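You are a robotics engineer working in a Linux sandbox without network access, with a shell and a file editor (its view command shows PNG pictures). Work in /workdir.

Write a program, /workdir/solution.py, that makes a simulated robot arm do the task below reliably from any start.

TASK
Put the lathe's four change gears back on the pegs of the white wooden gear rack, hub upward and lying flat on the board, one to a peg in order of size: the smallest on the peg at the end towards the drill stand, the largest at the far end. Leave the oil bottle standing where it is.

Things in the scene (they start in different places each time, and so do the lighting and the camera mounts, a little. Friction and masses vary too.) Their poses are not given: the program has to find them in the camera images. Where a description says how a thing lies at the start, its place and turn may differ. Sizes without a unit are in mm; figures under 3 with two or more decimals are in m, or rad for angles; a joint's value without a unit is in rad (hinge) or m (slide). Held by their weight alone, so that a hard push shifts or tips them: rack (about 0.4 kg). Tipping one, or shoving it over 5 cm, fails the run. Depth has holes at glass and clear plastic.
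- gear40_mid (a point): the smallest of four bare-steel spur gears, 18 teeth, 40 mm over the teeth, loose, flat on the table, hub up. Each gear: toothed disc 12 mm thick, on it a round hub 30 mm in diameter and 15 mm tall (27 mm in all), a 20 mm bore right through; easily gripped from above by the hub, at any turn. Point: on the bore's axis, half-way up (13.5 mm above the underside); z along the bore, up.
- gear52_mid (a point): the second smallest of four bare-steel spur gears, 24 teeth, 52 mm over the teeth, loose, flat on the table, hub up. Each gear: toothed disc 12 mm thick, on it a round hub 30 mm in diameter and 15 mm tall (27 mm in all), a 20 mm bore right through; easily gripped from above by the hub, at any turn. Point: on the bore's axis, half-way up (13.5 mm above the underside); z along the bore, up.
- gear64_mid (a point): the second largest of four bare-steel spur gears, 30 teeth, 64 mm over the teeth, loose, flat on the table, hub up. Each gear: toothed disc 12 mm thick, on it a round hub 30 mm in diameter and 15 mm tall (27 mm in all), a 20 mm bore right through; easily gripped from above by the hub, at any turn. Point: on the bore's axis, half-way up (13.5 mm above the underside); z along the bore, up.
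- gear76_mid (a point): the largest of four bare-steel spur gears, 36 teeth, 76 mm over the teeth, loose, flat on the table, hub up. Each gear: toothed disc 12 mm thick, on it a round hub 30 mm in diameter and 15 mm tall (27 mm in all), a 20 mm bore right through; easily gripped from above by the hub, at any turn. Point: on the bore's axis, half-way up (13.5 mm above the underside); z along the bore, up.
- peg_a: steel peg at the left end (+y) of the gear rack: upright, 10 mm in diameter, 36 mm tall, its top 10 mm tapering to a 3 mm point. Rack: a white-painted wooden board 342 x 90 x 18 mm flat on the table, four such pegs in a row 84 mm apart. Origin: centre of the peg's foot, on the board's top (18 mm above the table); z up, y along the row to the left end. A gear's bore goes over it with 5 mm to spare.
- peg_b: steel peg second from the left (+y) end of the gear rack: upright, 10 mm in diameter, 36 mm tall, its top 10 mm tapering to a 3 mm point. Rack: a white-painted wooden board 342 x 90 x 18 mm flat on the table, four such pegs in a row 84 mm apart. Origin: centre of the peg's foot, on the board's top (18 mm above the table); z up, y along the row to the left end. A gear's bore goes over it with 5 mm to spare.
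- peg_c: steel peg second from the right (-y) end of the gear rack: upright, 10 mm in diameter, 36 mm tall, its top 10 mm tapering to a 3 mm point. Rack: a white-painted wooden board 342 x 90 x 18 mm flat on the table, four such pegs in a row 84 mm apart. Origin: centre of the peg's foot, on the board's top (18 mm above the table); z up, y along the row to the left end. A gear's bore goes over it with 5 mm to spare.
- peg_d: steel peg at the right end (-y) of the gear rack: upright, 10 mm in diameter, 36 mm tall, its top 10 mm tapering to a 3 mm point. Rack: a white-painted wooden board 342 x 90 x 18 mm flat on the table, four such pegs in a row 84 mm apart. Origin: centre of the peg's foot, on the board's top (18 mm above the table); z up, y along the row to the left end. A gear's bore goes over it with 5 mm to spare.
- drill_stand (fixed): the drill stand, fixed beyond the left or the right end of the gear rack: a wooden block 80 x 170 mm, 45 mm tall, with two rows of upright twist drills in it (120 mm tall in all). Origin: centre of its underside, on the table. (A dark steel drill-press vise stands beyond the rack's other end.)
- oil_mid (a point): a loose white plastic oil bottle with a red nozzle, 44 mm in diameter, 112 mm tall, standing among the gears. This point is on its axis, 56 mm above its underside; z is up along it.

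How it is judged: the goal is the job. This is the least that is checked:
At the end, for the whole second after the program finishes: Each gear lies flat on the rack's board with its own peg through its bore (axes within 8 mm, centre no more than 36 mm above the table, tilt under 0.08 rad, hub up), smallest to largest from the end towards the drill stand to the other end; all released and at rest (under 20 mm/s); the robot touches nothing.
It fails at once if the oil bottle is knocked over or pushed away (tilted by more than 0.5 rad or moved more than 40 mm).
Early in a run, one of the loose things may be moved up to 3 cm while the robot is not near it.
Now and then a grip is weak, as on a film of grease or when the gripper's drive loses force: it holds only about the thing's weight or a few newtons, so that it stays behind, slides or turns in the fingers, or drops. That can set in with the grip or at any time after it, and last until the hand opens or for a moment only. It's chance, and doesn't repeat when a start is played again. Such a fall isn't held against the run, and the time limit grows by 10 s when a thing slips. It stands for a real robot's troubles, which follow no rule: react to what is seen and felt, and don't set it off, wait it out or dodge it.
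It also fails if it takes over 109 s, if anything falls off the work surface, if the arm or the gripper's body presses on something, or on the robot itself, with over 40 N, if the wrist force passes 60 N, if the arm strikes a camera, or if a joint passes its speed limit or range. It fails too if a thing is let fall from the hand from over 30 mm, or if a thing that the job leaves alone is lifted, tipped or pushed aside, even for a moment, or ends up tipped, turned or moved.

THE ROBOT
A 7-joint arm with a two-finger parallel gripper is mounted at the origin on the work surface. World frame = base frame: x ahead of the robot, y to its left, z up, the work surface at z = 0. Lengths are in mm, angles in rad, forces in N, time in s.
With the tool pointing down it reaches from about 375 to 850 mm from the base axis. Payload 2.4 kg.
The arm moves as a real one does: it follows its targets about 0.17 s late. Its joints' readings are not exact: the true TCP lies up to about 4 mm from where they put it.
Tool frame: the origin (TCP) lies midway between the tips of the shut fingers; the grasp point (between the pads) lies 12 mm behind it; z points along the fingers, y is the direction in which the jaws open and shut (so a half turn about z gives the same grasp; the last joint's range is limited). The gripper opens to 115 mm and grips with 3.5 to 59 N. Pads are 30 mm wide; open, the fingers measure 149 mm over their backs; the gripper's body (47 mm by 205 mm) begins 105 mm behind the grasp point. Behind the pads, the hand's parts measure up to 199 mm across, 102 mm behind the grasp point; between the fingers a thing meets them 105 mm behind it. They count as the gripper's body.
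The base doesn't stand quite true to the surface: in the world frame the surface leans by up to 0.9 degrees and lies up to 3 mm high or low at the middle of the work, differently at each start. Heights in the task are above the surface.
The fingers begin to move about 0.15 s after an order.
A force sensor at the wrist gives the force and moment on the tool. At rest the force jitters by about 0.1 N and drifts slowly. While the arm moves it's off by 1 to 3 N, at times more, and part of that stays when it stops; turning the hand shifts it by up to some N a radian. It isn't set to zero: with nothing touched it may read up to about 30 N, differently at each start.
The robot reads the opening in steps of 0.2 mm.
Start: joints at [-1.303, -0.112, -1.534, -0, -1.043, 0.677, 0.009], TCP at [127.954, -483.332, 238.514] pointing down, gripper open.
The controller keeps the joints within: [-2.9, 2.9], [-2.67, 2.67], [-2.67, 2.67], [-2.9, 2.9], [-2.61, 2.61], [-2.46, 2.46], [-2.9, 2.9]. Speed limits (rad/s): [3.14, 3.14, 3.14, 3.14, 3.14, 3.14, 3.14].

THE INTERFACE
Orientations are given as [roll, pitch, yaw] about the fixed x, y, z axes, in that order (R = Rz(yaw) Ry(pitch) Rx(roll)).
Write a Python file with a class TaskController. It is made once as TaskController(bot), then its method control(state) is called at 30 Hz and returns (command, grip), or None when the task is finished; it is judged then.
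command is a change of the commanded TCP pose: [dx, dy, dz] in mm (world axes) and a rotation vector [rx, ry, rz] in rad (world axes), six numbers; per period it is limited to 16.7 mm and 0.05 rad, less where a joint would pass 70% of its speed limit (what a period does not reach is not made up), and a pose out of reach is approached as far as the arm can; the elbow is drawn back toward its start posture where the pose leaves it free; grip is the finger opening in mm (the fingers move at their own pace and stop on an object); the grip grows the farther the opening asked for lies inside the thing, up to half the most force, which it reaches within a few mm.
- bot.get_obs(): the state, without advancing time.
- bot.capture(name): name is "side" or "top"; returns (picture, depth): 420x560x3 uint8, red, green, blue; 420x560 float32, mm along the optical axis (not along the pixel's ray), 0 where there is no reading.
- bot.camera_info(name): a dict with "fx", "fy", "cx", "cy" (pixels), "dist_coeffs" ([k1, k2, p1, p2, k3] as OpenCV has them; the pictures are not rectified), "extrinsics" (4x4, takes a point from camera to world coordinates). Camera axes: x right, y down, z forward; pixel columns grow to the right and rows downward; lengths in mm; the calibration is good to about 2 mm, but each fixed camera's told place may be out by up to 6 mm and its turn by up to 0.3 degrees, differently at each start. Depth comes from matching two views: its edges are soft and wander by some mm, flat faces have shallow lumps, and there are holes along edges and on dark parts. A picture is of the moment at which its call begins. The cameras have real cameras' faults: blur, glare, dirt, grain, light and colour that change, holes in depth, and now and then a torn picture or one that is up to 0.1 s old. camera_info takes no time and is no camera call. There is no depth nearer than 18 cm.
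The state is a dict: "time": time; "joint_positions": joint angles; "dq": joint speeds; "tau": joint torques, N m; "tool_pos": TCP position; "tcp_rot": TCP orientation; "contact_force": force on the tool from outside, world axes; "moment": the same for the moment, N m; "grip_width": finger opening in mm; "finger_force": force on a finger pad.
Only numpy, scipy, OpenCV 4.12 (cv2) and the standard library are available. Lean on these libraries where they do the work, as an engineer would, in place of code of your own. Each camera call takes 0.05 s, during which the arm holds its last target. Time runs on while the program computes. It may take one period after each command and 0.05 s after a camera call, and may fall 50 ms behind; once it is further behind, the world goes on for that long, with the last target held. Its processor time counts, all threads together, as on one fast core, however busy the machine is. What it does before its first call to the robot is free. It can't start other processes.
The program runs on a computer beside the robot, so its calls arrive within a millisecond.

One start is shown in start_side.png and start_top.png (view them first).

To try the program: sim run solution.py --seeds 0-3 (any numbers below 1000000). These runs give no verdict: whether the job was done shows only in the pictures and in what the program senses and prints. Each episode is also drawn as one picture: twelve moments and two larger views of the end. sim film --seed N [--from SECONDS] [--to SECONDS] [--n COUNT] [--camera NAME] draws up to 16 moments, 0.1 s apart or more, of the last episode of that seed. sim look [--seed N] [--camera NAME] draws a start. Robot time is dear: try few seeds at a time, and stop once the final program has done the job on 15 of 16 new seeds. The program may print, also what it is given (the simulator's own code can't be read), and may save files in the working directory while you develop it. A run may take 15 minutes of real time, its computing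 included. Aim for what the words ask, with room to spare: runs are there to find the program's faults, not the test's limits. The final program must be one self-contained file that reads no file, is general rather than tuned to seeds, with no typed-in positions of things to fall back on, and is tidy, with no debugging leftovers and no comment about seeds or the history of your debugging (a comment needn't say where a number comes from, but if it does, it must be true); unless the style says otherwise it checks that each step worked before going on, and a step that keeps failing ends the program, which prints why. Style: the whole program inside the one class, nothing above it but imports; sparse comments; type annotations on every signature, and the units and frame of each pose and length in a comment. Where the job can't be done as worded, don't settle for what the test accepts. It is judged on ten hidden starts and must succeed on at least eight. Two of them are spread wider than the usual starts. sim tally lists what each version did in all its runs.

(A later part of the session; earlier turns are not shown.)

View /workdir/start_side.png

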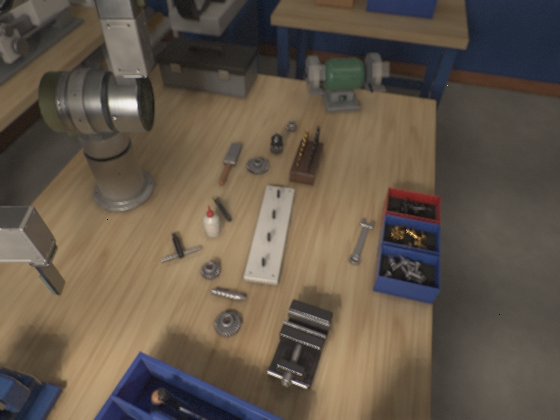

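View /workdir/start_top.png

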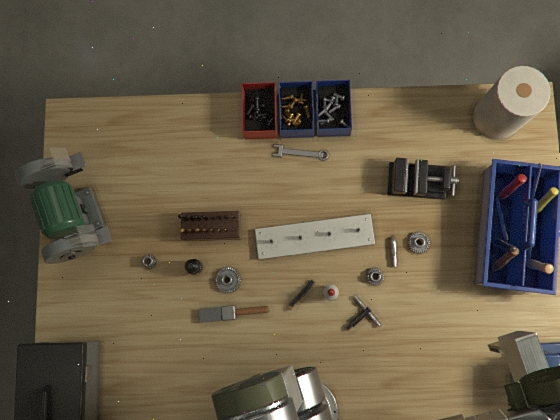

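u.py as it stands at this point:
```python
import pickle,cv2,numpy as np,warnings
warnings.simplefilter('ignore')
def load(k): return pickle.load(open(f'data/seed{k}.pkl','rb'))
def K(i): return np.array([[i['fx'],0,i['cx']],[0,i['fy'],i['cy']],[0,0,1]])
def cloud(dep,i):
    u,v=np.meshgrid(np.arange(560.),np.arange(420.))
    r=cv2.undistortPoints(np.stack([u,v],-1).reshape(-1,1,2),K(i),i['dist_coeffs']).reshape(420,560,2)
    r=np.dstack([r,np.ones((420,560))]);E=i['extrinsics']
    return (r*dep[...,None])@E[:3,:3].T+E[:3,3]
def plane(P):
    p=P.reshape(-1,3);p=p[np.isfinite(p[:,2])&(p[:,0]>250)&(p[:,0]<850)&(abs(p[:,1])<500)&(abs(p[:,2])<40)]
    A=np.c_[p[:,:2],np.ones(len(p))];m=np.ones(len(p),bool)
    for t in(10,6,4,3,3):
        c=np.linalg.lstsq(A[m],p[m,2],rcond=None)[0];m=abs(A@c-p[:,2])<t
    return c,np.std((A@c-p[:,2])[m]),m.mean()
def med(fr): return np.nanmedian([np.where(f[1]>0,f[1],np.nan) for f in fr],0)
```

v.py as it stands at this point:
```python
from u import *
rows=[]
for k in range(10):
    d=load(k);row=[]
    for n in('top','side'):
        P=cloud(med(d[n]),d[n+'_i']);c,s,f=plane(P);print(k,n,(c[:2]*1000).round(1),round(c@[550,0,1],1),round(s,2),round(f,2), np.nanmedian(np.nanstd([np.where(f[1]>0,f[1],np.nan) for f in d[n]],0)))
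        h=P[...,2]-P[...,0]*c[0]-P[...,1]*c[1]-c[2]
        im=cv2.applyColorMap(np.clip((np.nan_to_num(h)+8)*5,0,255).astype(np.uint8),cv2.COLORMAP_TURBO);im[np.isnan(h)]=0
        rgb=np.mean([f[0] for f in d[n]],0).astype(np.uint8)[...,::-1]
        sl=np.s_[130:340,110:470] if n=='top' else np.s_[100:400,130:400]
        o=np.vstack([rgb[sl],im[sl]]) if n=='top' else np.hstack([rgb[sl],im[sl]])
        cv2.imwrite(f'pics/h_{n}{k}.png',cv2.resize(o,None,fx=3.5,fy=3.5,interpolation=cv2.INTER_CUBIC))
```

```bash
cd /workdir; cat >> u.py <<'E'
def proj(P,i):
    E=i['extrinsics'];q=(P-E[:3,3])@E[:3,:3];x=q[...,0]/q[...,2];y=q[...,1]/q[...,2];r=x*x+y*y;k=i['dist_coeffs'];f=1+k[0]*r+k[1]*r*r+k[4]*r**3
    return np.stack([x*f*i['fx']+i['cx'],y*f*i['fy']+i['cy']],-1).astype(np.float32)
def rect(img,i,c,z,res=1.5):
    X,Y=np.meshgrid(np.arange(850,280,-res),np.arange(600,-600,-res),indexing='ij')
    m=proj(np.dstack([X,Y,z+c[0]*X+c[1]*Y+c[2]]),i)
    return cv2.remap(img,m,None,cv2.INTER_CUBIC)
E
cat > v.py <<'E'
from u import *
rows=[]
for k in (4,5,6,9):
    d=load(k);i=d['top_i'];P=cloud(med(d['top']),i);c,_,_=plane(P)
    rgb=np.mean([f[0] for f in d['top'][:4]],0).astype(np.float32)
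    print([f[0].mean((0,1)).round(1) for f in d['top']])
    R=rect(rgb,i,c,12);L=np.log(np.clip(R,0,255)+8)
    ch=L[...,0]*.5+L[...,1]*.5-L[...,2]
    rows.append(np.hstack([np.clip(R,0,255)[...,::-1],np.repeat(np.clip(ch/np.median(ch)*170+30,0,255)[...,None],3,2)]))
cv2.imwrite('pics/a.png',np.vstack(rows))
E
python3 v.py
cat > dyn.py <<'E'
import numpy as np, pickle
from scipy.spatial.transform import Rotation as R
class TaskController:
    def __init__(s,bot):
        s.bot=bot;s.g=s.run();s.log=[];s.grip=115;s.tag=''
    def control(s,st):
        s.st=st
        r=next(s.g,None)
        s.log.append((s.tag,s.p.copy(),s.yaw,st))
        if r is None: pickle.dump((s.log,s.im),open('/workdir/data/dyn.pkl','wb'))
        return r
    def mv(s,p,yaw,T,tag,lin=False):
        s.tag=tag;p0=s.p.copy();y0=s.yaw;n=int(T*30)
        for k in range(1,n+1):
            a=k/n if lin else .5-.5*np.cos(np.pi*k/n);q=p0+a*(np.array(p)-p0);y=y0+a*(yaw-y0)
            c=np.r_[q-s.p,0,0,y-s.yaw];s.p=q;s.yaw=y
            yield c,s.grip
    def w(s,T,tag): yield from s.mv(s.p,s.yaw,T,tag)
    def run(s):
        s.p=s.st['tool_pos'].copy();s.yaw=s.st['tcp_rot'][2];s.im=[]
        yield from s.w(.6,'w0')
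        yield from s.mv([420,-330,200],2.5,1.3,'m')
        yield from s.mv([715,-60,150],3.14,1.5,'m1');yield from s.w(1,'w1')
        s.im.append([s.bot.capture(n)[0] for n in('top','side')])
        yield from s.mv(s.p,3.14+1.57,1.7,'turn');yield from s.w(.8,'w2')
        s.grip=0;yield from s.w(1.8,'close')
        yield from s.mv([715,-60,15],s.yaw,1,'down');yield from s.w(.5,'w3')
        f0=s.st['contact_force'][2]
        while s.st['contact_force'][2]-f0<4 and s.p[2]>-15: yield from s.mv(s.p-[0,0,.4],s.yaw,1.01/30,'touch',True)
        yield from s.w(.6,'w4')
        s.im.append([s.bot.capture(n)[0] for n in('top','side')])
        yield from s.mv(s.p+[0,0,20],s.yaw,.5,'up');yield from s.w(.4,'w5')
E
sim run dyn.py --seeds 0
cat > v2.py <<'E'
from u import *
np.set_printoptions(precision=2,suppress=True,linewidth=200)
L,im=pickle.load(open('data/dyn.pkl','rb'))
for k,(t,p,y,s) in enumerate(L):
    if k%4==0 or t=='w4' or (t=='touch' and L[k+8][0]!='touch'): print(t,round(s['time'],2),p,s['tool_pos']-p,((s['tcp_rot']-[np.pi,0,y]+np.pi)%(2*np.pi)-np.pi)*1000,s['contact_force'],s['moment']*1000,round(s['grip_width'],1),round(s['finger_force'],1))
cv2.imwrite('pics/b.png',cv2.resize(np.vstack([np.hstack(i) for i in im])[...,::-1],None,fx=1.5,fy=1.5))
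E
python3 v2.py
```

View /workdir/pics/a.png

View /workdir/pics/b.png

```text
[array([108.1,  93.3,  70. ]), array([107.8,  93. ,  69.8]), array([109.1,  94.1,  70.7]), array([107.8,  93. ,  69.8]), array([109.4,  94.4,  70.9]), array([108.7,  93.8,  70.4])]
[array([131. , 120.8, 107.3]), array([131. , 120.8, 107.3]), array([131. , 120.8, 107.3]), array([131. , 120.8, 107.3]), array([131. , 120.8, 107.3]), array([131. , 120.8, 107.3])]
[array([113.7,  93.4,  76.3]), array([113.6,  93.3,  76.2]), array([112.7,  92.5,  75.5]), array([113.8,  93.5,  76.4]), array([112.2,  92.1,  75.1]), array([113.1,  92.9,  75.9])]
[array([161.5, 147.3, 117.6]), array([161.5, 147.4, 117.6]), array([161.4, 147.3, 117.5]), array([161.6, 147.5, 117.6]), array([161.6, 147.5, 117.7]), array([161.6, 147.5, 117.7])]
seed 0: ran (14.8 s)
  peaks (forces smoothed over 0.04 s; joint_speed as a share of its limit): {'wrist_N': 10.53, 'joint_speed': 0.45}
seed 0 drawn, picture: /workdir/pics/film_11_0.png
1 run
w0 0.0 [ 127.52 -481.6   235.5 ] [0. 0. 0.] [ 0.03 -8.22  0.  ] [  3.82   7.31 -12.24] [ 240.89 -251.64  -76.49] 115.3 0.0
w0 0.13 [ 127.52 -481.6   235.5 ] [0.01 0.01 0.01] [ 0.02 -8.25  0.03] [  3.67   7.09 -12.1 ] [ 235.94 -257.93  -74.55] 115.3 0.0
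w0 0.27 [ 127.52 -481.6   235.5 ] [-0.   -0.01  0.03] [ 0.03 -8.21  0.  ] [  3.77   7.16 -12.38] [ 243.17 -247.14  -72.28] 115.0 0.0
w0 0.4 [ 127.52 -481.6   235.5 ] [ 0.   -0.02  0.04] [ 0.04 -8.19  0.02] [  3.82   7.38 -12.17] [ 240.08 -241.42  -74.11] 115.0 0.0
w0 0.53 [ 127.52 -481.6   235.5 ] [-0.01 -0.02  0.04] [ 0.06 -8.2   0.  ] [  3.65   7.47 -12.26] [ 237.77 -244.81  -69.57] 115.0 0.0
m 0.67 [ 131.77 -479.4   234.99] [-4.25 -2.22  0.57] [ 0.05 -8.18 -9.73] [  3.62   7.4  -12.22] [ 245.08 -244.43  -75.82] 115.0 0.0
m 0.8 [ 150.16 -469.87  232.75] [-21.91 -11.57   2.81] [  1.01  -8.   -49.6 ] [  2.04   6.92 -12.66] [ 182.57 -119.22  -75.12] 115.0 0.0
m 0.93 [ 181.27 -453.74  228.98] [-39.42 -24.03   8.68] [  1.15   0.61 -92.02] [  2.48   6.21 -12.91] [ 180.29 -145.25  -76.12] 115.0 0.0
m 1.07 [ 221.9  -432.68  224.05] [-53.93 -32.24  10.94] [   0.96    2.19 -126.3 ] [  2.37   8.79 -12.29] [ 240.74 -150.64  -77.26] 115.0 0.0
m 1.2 [ 267.87 -408.85  218.47] [-63.24 -37.62  12.43] [   0.8     2.72 -148.53] [  4.19   8.43 -12.86] [ 263.98 -185.16  -69.34] 115.0 0.0
m 1.33 [ 314.45 -384.71  212.81] [-66.83 -38.15  13.24] [   0.55    1.17 -155.49] [  1.52   7.45 -13.64] [ 260.85 -217.61  -66.76] 115.0 0.0
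m 1.47 [ 356.83 -362.74  207.67] [-63.4  -35.79  14.09] [   0.57    3.56 -146.88] [  4.01   6.66 -12.1 ] [ 249.11 -272.51  -55.15] 115.0 0.0
m 1.6 [ 390.67 -345.2   203.56] [-54.73 -28.51   9.84] [   0.33   -2.75 -123.09] [  3.48   8.99 -12.03] [ 345.55 -247.1   -45.46] 115.0 0.0
m 1.73 [ 412.47 -333.9   200.91] [-37.8  -21.25   7.94] [  0.16   1.5  -86.74] [  4.77   8.69 -12.52] [ 366.14 -278.32  -44.25] 115.0 0.0
m 1.87 [ 420. -330.  200.] [-18.12 -10.62   5.  ] [  0.07   1.13 -41.54] [  4.53   7.59 -12.37] [ 395.17 -287.    -35.95] 115.0 0.0
m1 2.0 [ 425.71 -324.77  199.03] [-9.93 -8.42  4.04] [  0.12   0.07 -21.93] [  3.85   7.53 -12.36] [ 386.26 -274.76  -33.65] 115.0 0.0
m1 2.13 [ 442.41 -309.49  196.2 ] [-20.46 -20.22   6.63] [  0.9    0.41 -44.63] [  2.01   6.82 -11.99] [ 291.56 -146.73  -47.9 ] 115.0 0.0
m1 2.27 [ 468.8  -285.33  191.73] [-33.84 -33.52   9.3 ] [  1.02   1.04 -73.5 ] [  1.94   7.05 -11.44] [ 275.04 -105.97  -43.63] 115.0 0.0
m1 2.4 [ 502.84 -254.18  185.96] [-45.59 -44.55  11.16] [  0.89   0.59 -99.  ] [  2.21   6.48 -13.22] [ 293.83 -129.8   -38.23] 115.0 0.0
m1 2.53 [ 541.89 -218.44  179.34] [-53.98 -52.65  12.64] [   0.8     0.5  -117.36] [ -0.7    6.34 -11.78] [ 311.11 -134.82  -32.7 ] 115.0 0.0
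m1 2.67 [ 582.92 -180.89  172.39] [-58.29 -56.8   13.23] [   0.65    0.01 -126.64] [  2.46   6.93 -12.68] [ 335.02 -139.93  -27.68] 115.0 0.0
m1 2.8 [ 622.75 -144.43  165.63] [-58.15 -56.63  12.84] [   0.54   -0.74 -127.71] [  3.94   7.03 -14.14] [ 353.65 -158.48  -16.24] 115.0 0.0
m1 2.93 [ 658.31 -111.89  159.61] [-53.59 -52.08  11.39] [   0.4    -1.76 -117.23] [  3.     7.96 -12.12] [ 377.17 -182.05  -13.39] 115.0 0.0
m1 3.07 [686.83 -85.78 154.77] [-44.97 -43.48   8.96] [  0.21  -2.93 -97.79] [  2.7    8.19 -11.97] [ 395.92 -189.57   -2.34] 115.0 0.0
m1 3.2 [706.1  -68.14 151.51] [-32.93 -31.58   5.74] [  0.04  -4.09 -70.82] [  2.53   6.51 -12.58] [ 416.56 -189.04   -1.86] 115.0 0.0
m1 3.33 [714.64 -60.33 150.06] [-18.39 -17.36   2.09] [ -0.16  -5.13 -38.39] [  3.6    6.75 -13.14] [ 435.42 -198.1    -2.2 ] 115.0 0.0
w1 3.47 [715. -60. 150.] [-5.69 -5.02 -0.86] [-0.34 -5.9  -9.93] [  3.02   7.75 -12.75] [ 454.14 -208.64   -0.12] 115.0 0.0
w1 3.6 [715. -60. 150.] [-1.58 -2.55  0.82] [ 0.12 -3.89 -2.35] [  2.05   7.02 -13.09] [ 375.08 -129.47   -0.98] 115.0 0.0
w1 3.73 [715. -60. 150.] [ 0.21 -2.75  3.03] [ 0.53 -0.01 -1.51] [  2.66   6.8  -12.32] [ 379.19 -139.32    0.01] 115.0 0.0
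w1 3.87 [715. -60. 150.] [-0.2  -2.75  2.73] [ 0.42 -1.21 -1.35] [  2.49   6.57 -12.73] [ 362.14 -123.08   -1.38] 115.0 0.0
w1 4.0 [715. -60. 150.] [ 0.2  -2.46  2.86] [ 0.48 -0.38 -0.8 ] [  1.93   7.02 -12.56] [ 371.42 -105.34    1.82] 115.0 0.0
w1 4.13 [715. -60. 150.] [ 0.3  -2.1   2.97] [ 0.49 -0.16 -0.27] [  2.52   6.25 -12.07] [ 367.34 -121.35    3.74] 115.0 0.0
w1 4.27 [715. -60. 150.] [ 0.33 -1.96  2.85] [ 0.47 -0.27 -0.08] [  2.57   6.71 -12.4 ] [ 374.4  -129.43    4.81] 115.0 0.0
turn 4.4 [715. -60. 150.] [ 0.28 -1.95  3.01] [ 0.49 -0.36 -1.53] [  2.16   6.9  -12.27] [ 378.43 -121.01    5.47] 115.0 0.0
turn 4.63 [715. -60. 150.] [ 0.5  -1.95  3.02] [  0.51   0.08 -35.2 ] [  2.65   6.96 -12.42] [ 369.42 -130.17    2.61] 115.0 0.0
turn 4.77 [715. -60. 150.] [ 0.44 -1.96  2.96] [  0.49  -0.09 -92.79] [  1.92   6.11 -12.45] [ 368.22 -112.27    1.34] 115.0 0.0
turn 4.9 [715. -60. 150.] [ 0.45 -1.95  2.97] [   0.51   -0.09 -152.07] [  2.72   6.36 -12.24] [ 373.87 -108.15    7.61] 115.0 0.0
turn 5.03 [715. -60. 150.] [ 0.47 -1.96  3.  ] [   0.52   -0.09 -203.77] [  2.63   6.24 -12.75] [372.41 -99.9   11.65] 115.0 0.0
turn 5.17 [715. -60. 150.] [ 0.45 -1.96  2.96] [   0.46   -0.22 -243.5 ] [  1.57   4.79 -13.37] [352.44 -71.15  19.8 ] 115.0 0.0
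turn 5.3 [715. -60. 150.] [ 0.53 -1.95  3.06] [   0.47   -0.19 -268.54] [  3.01   5.77 -12.85] [365.14 -68.14  29.74] 115.0 0.0
turn 5.43 [715. -60. 150.] [ 0.49 -1.95  3.  ] [   0.34   -0.38 -277.35] [  2.21   5.97 -12.62] [336.85 -41.16  42.47] 115.0 0.0
turn 5.57 [715. -60. 150.] [ 0.56 -1.94  3.07] [   0.39   -0.33 -269.38] [  1.82   5.03 -11.66] [325.4  -16.91  50.03] 115.0 0.0
turn 5.7 [715. -60. 150.] [ 0.54 -1.95  3.05] [   0.26   -0.43 -245.19] [  2.44   5.22 -11.8 ] [303.47  -3.54  57.07] 115.0 0.0
turn 5.83 [715. -60. 150.] [ 0.55 -1.96  3.05] [   0.21   -0.46 -206.13] [  3.03   4.78 -12.62] [288.25   4.27  57.58] 115.0 0.0
turn 5.97 [715. -60. 150.] [ 0.59 -1.96  3.08] [   0.21   -0.49 -154.59] [  3.7    5.1  -11.23] [260.95  11.86  59.19] 115.0 0.0
turn 6.1 [715. -60. 150.] [ 0.58 -1.96  3.05] [  0.11  -0.48 -93.74] [  3.14   5.83 -12.08] [257.97  14.85  61.57] 115.0 0.0
w2 6.23 [715. -60. 150.] [ 0.6  -1.97  3.07] [  0.12  -0.52 -33.14] [  2.55   4.81 -12.23] [242.13   6.48  62.9 ] 115.0 0.0
w2 6.37 [715. -60. 150.] [ 0.63 -1.95  3.09] [ 0.17 -0.52 -7.51] [  2.86   5.07 -12.44] [242.5   10.29  51.1 ] 115.0 0.0
w2 6.5 [715. -60. 150.] [ 0.64 -1.95  3.09] [ 0.19 -0.52 -1.45] [  3.04   5.38 -12.34] [248.2   10.53  55.79] 115.0 0.0
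w2 6.63 [715. -60. 150.] [ 0.65 -1.97  3.09] [ 0.2  -0.51 -0.26] [  2.93   5.37 -12.22] [240.44  10.63  60.57] 115.0 0.0
w2 6.77 [715. -60. 150.] [ 0.68 -1.71  3.09] [ 0.25 -0.03  0.04] [  3.01   5.16 -12.38] [243.44  13.17  55.88] 115.0 0.0
w2 6.9 [715. -60. 150.] [ 0.71 -1.77  3.12] [ 0.33 -0.04  0.  ] [  2.77   5.05 -12.13] [237.83  14.2   58.13] 115.0 0.0
close 7.03 [715. -60. 150.] [ 0.71 -1.74  3.1 ] [ 0.31 -0.04  0.03] [  3.11   4.98 -12.42] [239.68  15.15  57.64] 115.0 0.0
close 7.17 [715. -60. 150.] [ 0.72 -1.72  3.12] [ 0.33 -0.04  0.06] [  2.97   5.4  -12.23] [252.5   16.89  54.51] 114.5 0.0
close 7.3 [715. -60. 150.] [ 0.73 -1.76  3.13] [ 0.34 -0.06  0.02] [  3.02   5.36 -12.4 ] [244.32  14.46  55.21] 101.6 0.0
close 7.43 [715. -60. 150.] [ 0.73 -1.74  3.11] [ 0.33 -0.03  0.02] [  3.02   5.31 -12.31] [243.45  10.41  58.26] 85.2 0.0
close 7.57 [715. -60. 150.] [ 0.73 -1.74  3.11] [ 0.32 -0.06  0.03] [  3.04   5.27 -12.31] [243.73  15.22  62.96] 68.7 0.0
close 7.7 [715. -60. 150.] [ 0.73 -1.77  3.13] [ 0.34 -0.05 -0.02] [  2.96   5.21 -12.31] [234.62   9.05  54.61] 52.2 0.0
close 7.83 [715. -60. 150.] [ 0.76 -1.74  3.14] [ 0.39 -0.04  0.03] [  2.9    5.31 -12.2 ] [239.92  15.11  53.28] 35.6 0.0
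close 7.97 [715. -60. 150.] [ 0.75 -1.76  3.13] [ 0.36 -0.06  0.02] [  2.98   5.28 -12.46] [240.86   9.54  60.74] 19.1 0.0
close 8.1 [715. -60. 150.] [ 0.77 -1.74  3.14] [ 0.4  -0.05  0.02] [  3.28   5.62 -12.22] [241.1   14.11  54.32] 3.3 0.0
close 8.23 [715. -60. 150.] [ 0.77 -1.74  3.11] [ 0.43 -0.07  0.04] [  3.3    5.37 -12.13] [242.56  -1.36  46.95] 0.5 0.0
close 8.37 [715. -60. 150.] [ 0.38 -1.72  2.63] [-0.49  0.02  0.01] [  2.91   5.02 -12.51] [233.21  15.57  52.31] 0.5 0.0
close 8.5 [715. -60. 150.] [ 0.42 -1.72  2.68] [-0.35 -0.    0.02] [  3.25   5.35 -12.29] [237.77  10.81  57.48] 0.5 0.0
close 8.63 [715. -60. 150.] [ 0.36 -1.71  2.59] [-0.54  0.02  0.02] [  3.09   5.1  -12.59] [240.69  12.93  52.68] 0.5 0.0
close 8.77 [715. -60. 150.] [ 0.4  -1.72  2.65] [-0.42 -0.01  0.03] [  3.11   5.22 -12.39] [236.99   8.51  53.74] 0.5 0.0
down 8.9 [715.   -60.   144.16] [ 0.43 -1.72  8.72] [-0.13 -0.01  0.01] [  2.86   5.08 -12.38] [236.15  14.65  53.42] 0.5 0.0
down 9.03 [715.   -60.   127.67] [-0.28 -1.69 23.41] [-1.45  0.03  0.01] [  2.8    4.6  -10.62] [228.1   35.79  55.74] 0.5 0.0
down 9.17 [715.   -60.   103.36] [ 1.1  -1.8  38.67] [ 4.34 -0.48  0.06] [  3.09   4.98 -11.5 ] [238.97  39.97  52.78] 0.5 0.0
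down 9.3 [715.   -60.    75.44] [ 1.57 -1.85 44.82] [ 4.55 -0.46  0.02] [  2.87   4.6  -12.42] [237.68   4.63  59.94] 0.5 0.0
down 9.43 [715.   -60.    48.75] [-0.24 -1.64 41.65] [-1.48  0.13  0.03] [  3.02   5.9  -11.43] [243.97  32.    60.42] 0.5 0.0
down 9.57 [715.   -60.    27.89] [-0.23 -1.68 34.72] [-2.06  0.16 -0.01] [  3.62   4.66 -12.34] [239.99  -1.74  59.92] 0.5 0.0
down 9.7 [715.   -60.    16.48] [-0.51 -1.65 22.58] [-2.75  0.21  0.02] [  3.26   5.37 -13.09] [231.52   5.63  50.71] 0.5 0.0
w3 9.83 [715. -60.  15.] [-0.63 -1.61  8.72] [-2.85  0.26  0.  ] [  3.03   5.36 -12.78] [246.61   5.12  58.31] 0.5 0.0
w3 9.97 [715. -60.  15.] [ 0.01 -1.7   3.9 ] [-1.21  0.09 -0.01] [  2.19   5.12 -13.07] [236.84  17.36  53.96] 0.5 0.0
w3 10.1 [715. -60.  15.] [ 1.43 -1.81  4.37] [ 2.28 -0.25  0.05] [  3.05   5.09 -11.94] [230.87   3.22  55.74] 0.5 0.0
w3 10.23 [715. -60.  15.] [ 1.44 -1.83  3.95] [ 2.32 -0.25  0.05] [  2.74   5.36 -12.2 ] [232.64  12.13  55.84] 0.5 0.0
touch 10.37 [715.  -60.   13.8] [ 1.46 -1.82  4.69] [ 2.31 -0.25  0.06] [  2.79   5.   -12.31] [237.12  24.07  51.52] 0.5 0.0
touch 10.5 [715.  -60.   12.2] [ 1.8  -1.83  5.68] [ 2.95 -0.29  0.07] [  3.17   5.26 -11.85] [242.66   7.45  54.05] 0.5 0.0
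touch 10.63 [715.  -60.   10.6] [ 1.74 -1.83  5.78] [ 2.69 -0.27  0.05] [  3.42   4.73 -11.94] [234.18  12.42  60.12] 0.5 0.0
touch 10.77 [715. -60.   9.] [ 0.86 -1.65  5.38] [ 0.83  0.13 -0.02] [  2.56   5.17 -11.87] [248.07  23.14  53.35] 0.5 0.0
touch 10.9 [715.  -60.    7.4] [ 0.68 -1.61  5.33] [ 0.48  0.24 -0.06] [  3.24   5.2  -12.06] [240.63  11.85  56.13] 0.5 0.0
touch 11.03 [715.  -60.    5.8] [ 0.49 -1.58  5.33] [ 0.1   0.26 -0.02] [  3.07   4.92 -12.14] [243.92  17.64  52.74] 0.5 0.0
touch 11.17 [715.  -60.    4.2] [ 0.24 -1.57  5.26] [-0.43  0.3  -0.06] [  2.38   5.29 -12.48] [232.37  13.38  60.93] 0.5 0.0
touch 11.3 [715.  -60.    2.6] [ 0.   -1.54  5.22] [-0.92  0.35 -0.04] [  2.67   4.89 -12.21] [241.27  23.12  52.44] 0.5 0.0
touch 11.43 [715. -60.   1.] [-0.22 -1.52  5.2 ] [-1.38  0.39 -0.03] [  2.99   5.23 -12.74] [240.71  13.3   53.45] 0.5 0.0
touch 11.57 [715.  -60.   -0.6] [-0.5  -1.52  5.15] [-1.96  0.42 -0.06] [  2.85   5.37 -12.32] [235.25   6.84  53.65] 0.5 0.0
touch 11.63 [715.  -60.   -1.4] [-0.62 -1.5   5.13] [-2.22  0.45 -0.05] [  2.76   4.94 -11.75] [236.4   10.81  56.18] 0.5 0.0
touch 11.67 [715.  -60.   -1.8] [-0.63 -1.51  5.12] [-2.26  0.45 -0.05] [  2.65   4.85 -12.08] [236.16  24.5   48.38] 0.5 0.0
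touch 11.7 [715.  -60.   -2.2] [-0.44 -1.52  5.13] [-1.86  0.4  -0.04] [  2.84   4.94 -12.36] [234.83   7.36  60.36] 0.5 0.0
touch 11.73 [715.  -60.   -2.6] [-0.26 -1.52  5.14] [-1.47  0.38 -0.05] [  3.57   4.95 -12.28] [237.13   7.03  55.47] 0.5 0.0
touch 11.77 [715. -60.  -3.] [-0.11 -1.54  5.21] [-1.14  0.35 -0.05] [  2.99   4.84 -12.29] [240.5    9.12  52.49] 0.5 0.0
touch 11.8 [715.  -60.   -3.4] [-0.02 -1.56  5.24] [-0.94  0.34 -0.04] [  3.19   5.23 -12.11] [234.94  11.29  58.77] 0.5 0.0
touch 11.83 [715.  -60.   -3.8] [ 0.08 -1.54  5.27] [-0.75  0.34 -0.05] [  2.9    5.02 -12.42] [245.07   6.7   60.69] 0.5 0.0
touch 11.87 [715.  -60.   -4.2] [ 0.13 -1.57  5.28] [-0.64  0.31 -0.03] [  2.62   4.9  -12.19] [241.68  13.38  52.83] 0.5 0.0
w4 11.9 [715.  -60.   -4.2] [ 0.14 -1.56  4.94] [-0.71  0.34 -0.08] [ 2.5   4.8  -4.52] [271.79  99.    52.93] 0.5 4.8
w4 11.93 [715.  -60.   -4.2] [ 0.29 -1.61  5.05] [-0.39  0.25 -0.06] [  3.12   4.95 -11.68] [262.5   74.41  57.7 ] 0.5 0.1
w4 11.97 [715.  -60.   -4.2] [ 0.4  -1.65  4.96] [-0.35  0.19  0.11] [ 1.62  5.14 -5.36] [266.93 323.97  72.85] 0.5 3.7
w4 12.0 [715.  -60.   -4.2] [ 0.4  -1.64  4.96] [-0.34  0.24  0.04] [ 1.57  5.15 -5.93] [316.68 316.77  70.18] 0.5 3.3
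w4 12.03 [715.  -60.   -4.2] [ 0.39 -1.65  4.95] [-0.48  0.22  0.07] [ 1.14  5.05 -5.3 ] [329.98 443.    78.05] 0.5 3.5
w4 12.07 [715.  -60.   -4.2] [ 0.4  -1.65  4.94] [-0.47  0.19  0.11] [ 1.21  4.9  -4.65] [311.96 458.57  74.82] 0.5 3.8
w4 12.1 [715.  -60.   -4.2] [ 0.4  -1.64  4.93] [-0.51  0.22  0.11] [ 0.69  5.01 -3.89] [329.25 495.04  80.88] 0.5 4.4
w4 12.13 [715.  -60.   -4.2] [ 0.4  -1.62  4.95] [-0.5   0.26  0.1 ] [ 0.58  5.22 -3.85] [343.95 510.81  68.95] 0.5 4.4
w4 12.17 [715.  -60.   -4.2] [ 0.4  -1.65  4.95] [-0.48  0.22  0.11] [ 0.57  5.23 -3.66] [342.98 535.23  70.94] 0.5 4.4
w4 12.2 [715.  -60.   -4.2] [ 0.4  -1.64  4.94] [-0.48  0.22  0.12] [ 0.67  5.23 -3.4 ] [331.82 553.07  74.14] 0.5 4.4
w4 12.23 [715.  -60.   -4.2] [ 0.4  -1.65  4.95] [-0.48  0.21  0.11] [ 0.53  5.39 -3.39] [338.4  564.23  81.08] 0.5 4.5
w4 12.27 [715.  -60.   -4.2] [ 0.41 -1.65  4.94] [-0.46  0.22  0.12] [ 0.31  4.9  -3.25] [356.54 575.88  76.13] 0.5 4.6
w4 12.3 [715.  -60.   -4.2] [ 0.41 -1.65  4.94] [-0.46  0.22  0.12] [ 0.24  5.4  -3.32] [351.76 585.81  75.01] 0.5 4.6
w4 12.33 [715.  -60.   -4.2] [ 0.41 -1.65  4.94] [-0.47  0.19  0.14] [ 0.5   5.38 -2.92] [346.16 601.38  74.58] 0.5 4.7
w4 12.37 [715.  -60.   -4.2] [ 0.41 -1.64  4.94] [-0.47  0.22  0.14] [ 0.47  5.22 -3.05] [346.42 616.13  76.96] 0.5 4.7
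w4 12.4 [715.  -60.   -4.2] [ 0.41 -1.64  4.94] [-0.47  0.21  0.16] [ 0.14  5.35 -2.75] [359.66 622.15  77.89] 0.5 4.8
w4 12.43 [715.  -60.   -4.2] [ 0.4  -1.64  4.93] [-0.48  0.23  0.13] [ 0.03  5.44 -2.78] [362.25 627.79  81.6 ] 0.5 4.8
w4 12.47 [715.  -60.   -4.2] [ 0.41 -1.64  4.94] [-0.45  0.21  0.15] [ 0.11  5.45 -2.68] [346.47 645.58  79.17] 0.5 4.8
up 12.5 [715.   -60.    -3.98] [ 0.4  -1.65  4.72] [-0.47  0.21  0.15] [ 0.23  5.23 -2.49] [358.65 657.86  76.4 ] 0.5 4.9
up 12.73 [715.  -60.    0.8] [ 0.41 -1.63 -0.07] [-0.47  0.2   0.18] [-0.3   5.36 -2.42] [361.19 685.89  79.45] 0.5 5.0
up 12.87 [715.   -60.     8.89] [ 0.39 -1.65 -8.16] [-0.5   0.2   0.14] [-0.13  5.22 -2.29] [367.24 692.27  82.34] 0.5 5.0
up 13.0 [715.   -60.    14.94] [ -0.2   -1.52 -13.94] [-0.7   0.41 -0.12] [  4.44   4.58 -12.97] [ 241.46 -115.99   56.45] 0.5 0.0
w5 13.13 [715.  -60.   15.8] [-2.26 -1.38 -7.27] [-5.83  0.73 -0.05] [  2.55   5.06 -11.89] [239.8   36.87  58.9 ] 0.5 0.0
w5 13.27 [715.  -60.   15.8] [ 1.68 -1.67  1.36] [ 2.91 -0.03  0.04] [  2.93   5.45 -11.83] [235.73 -19.97  55.61] 0.5 0.0
w5 13.4 [715.  -60.   15.8] [-0.01 -1.55  1.59] [-0.86  0.37 -0.07] [  2.66   5.14 -12.52] [238.96  42.68  55.9 ] 0.5 0.0
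[ WARN:0@0.577] global loadsave.cpp:1063 imwrite_ Unsupported depth image for selected encoder is fallbacked to CV_8U.
```

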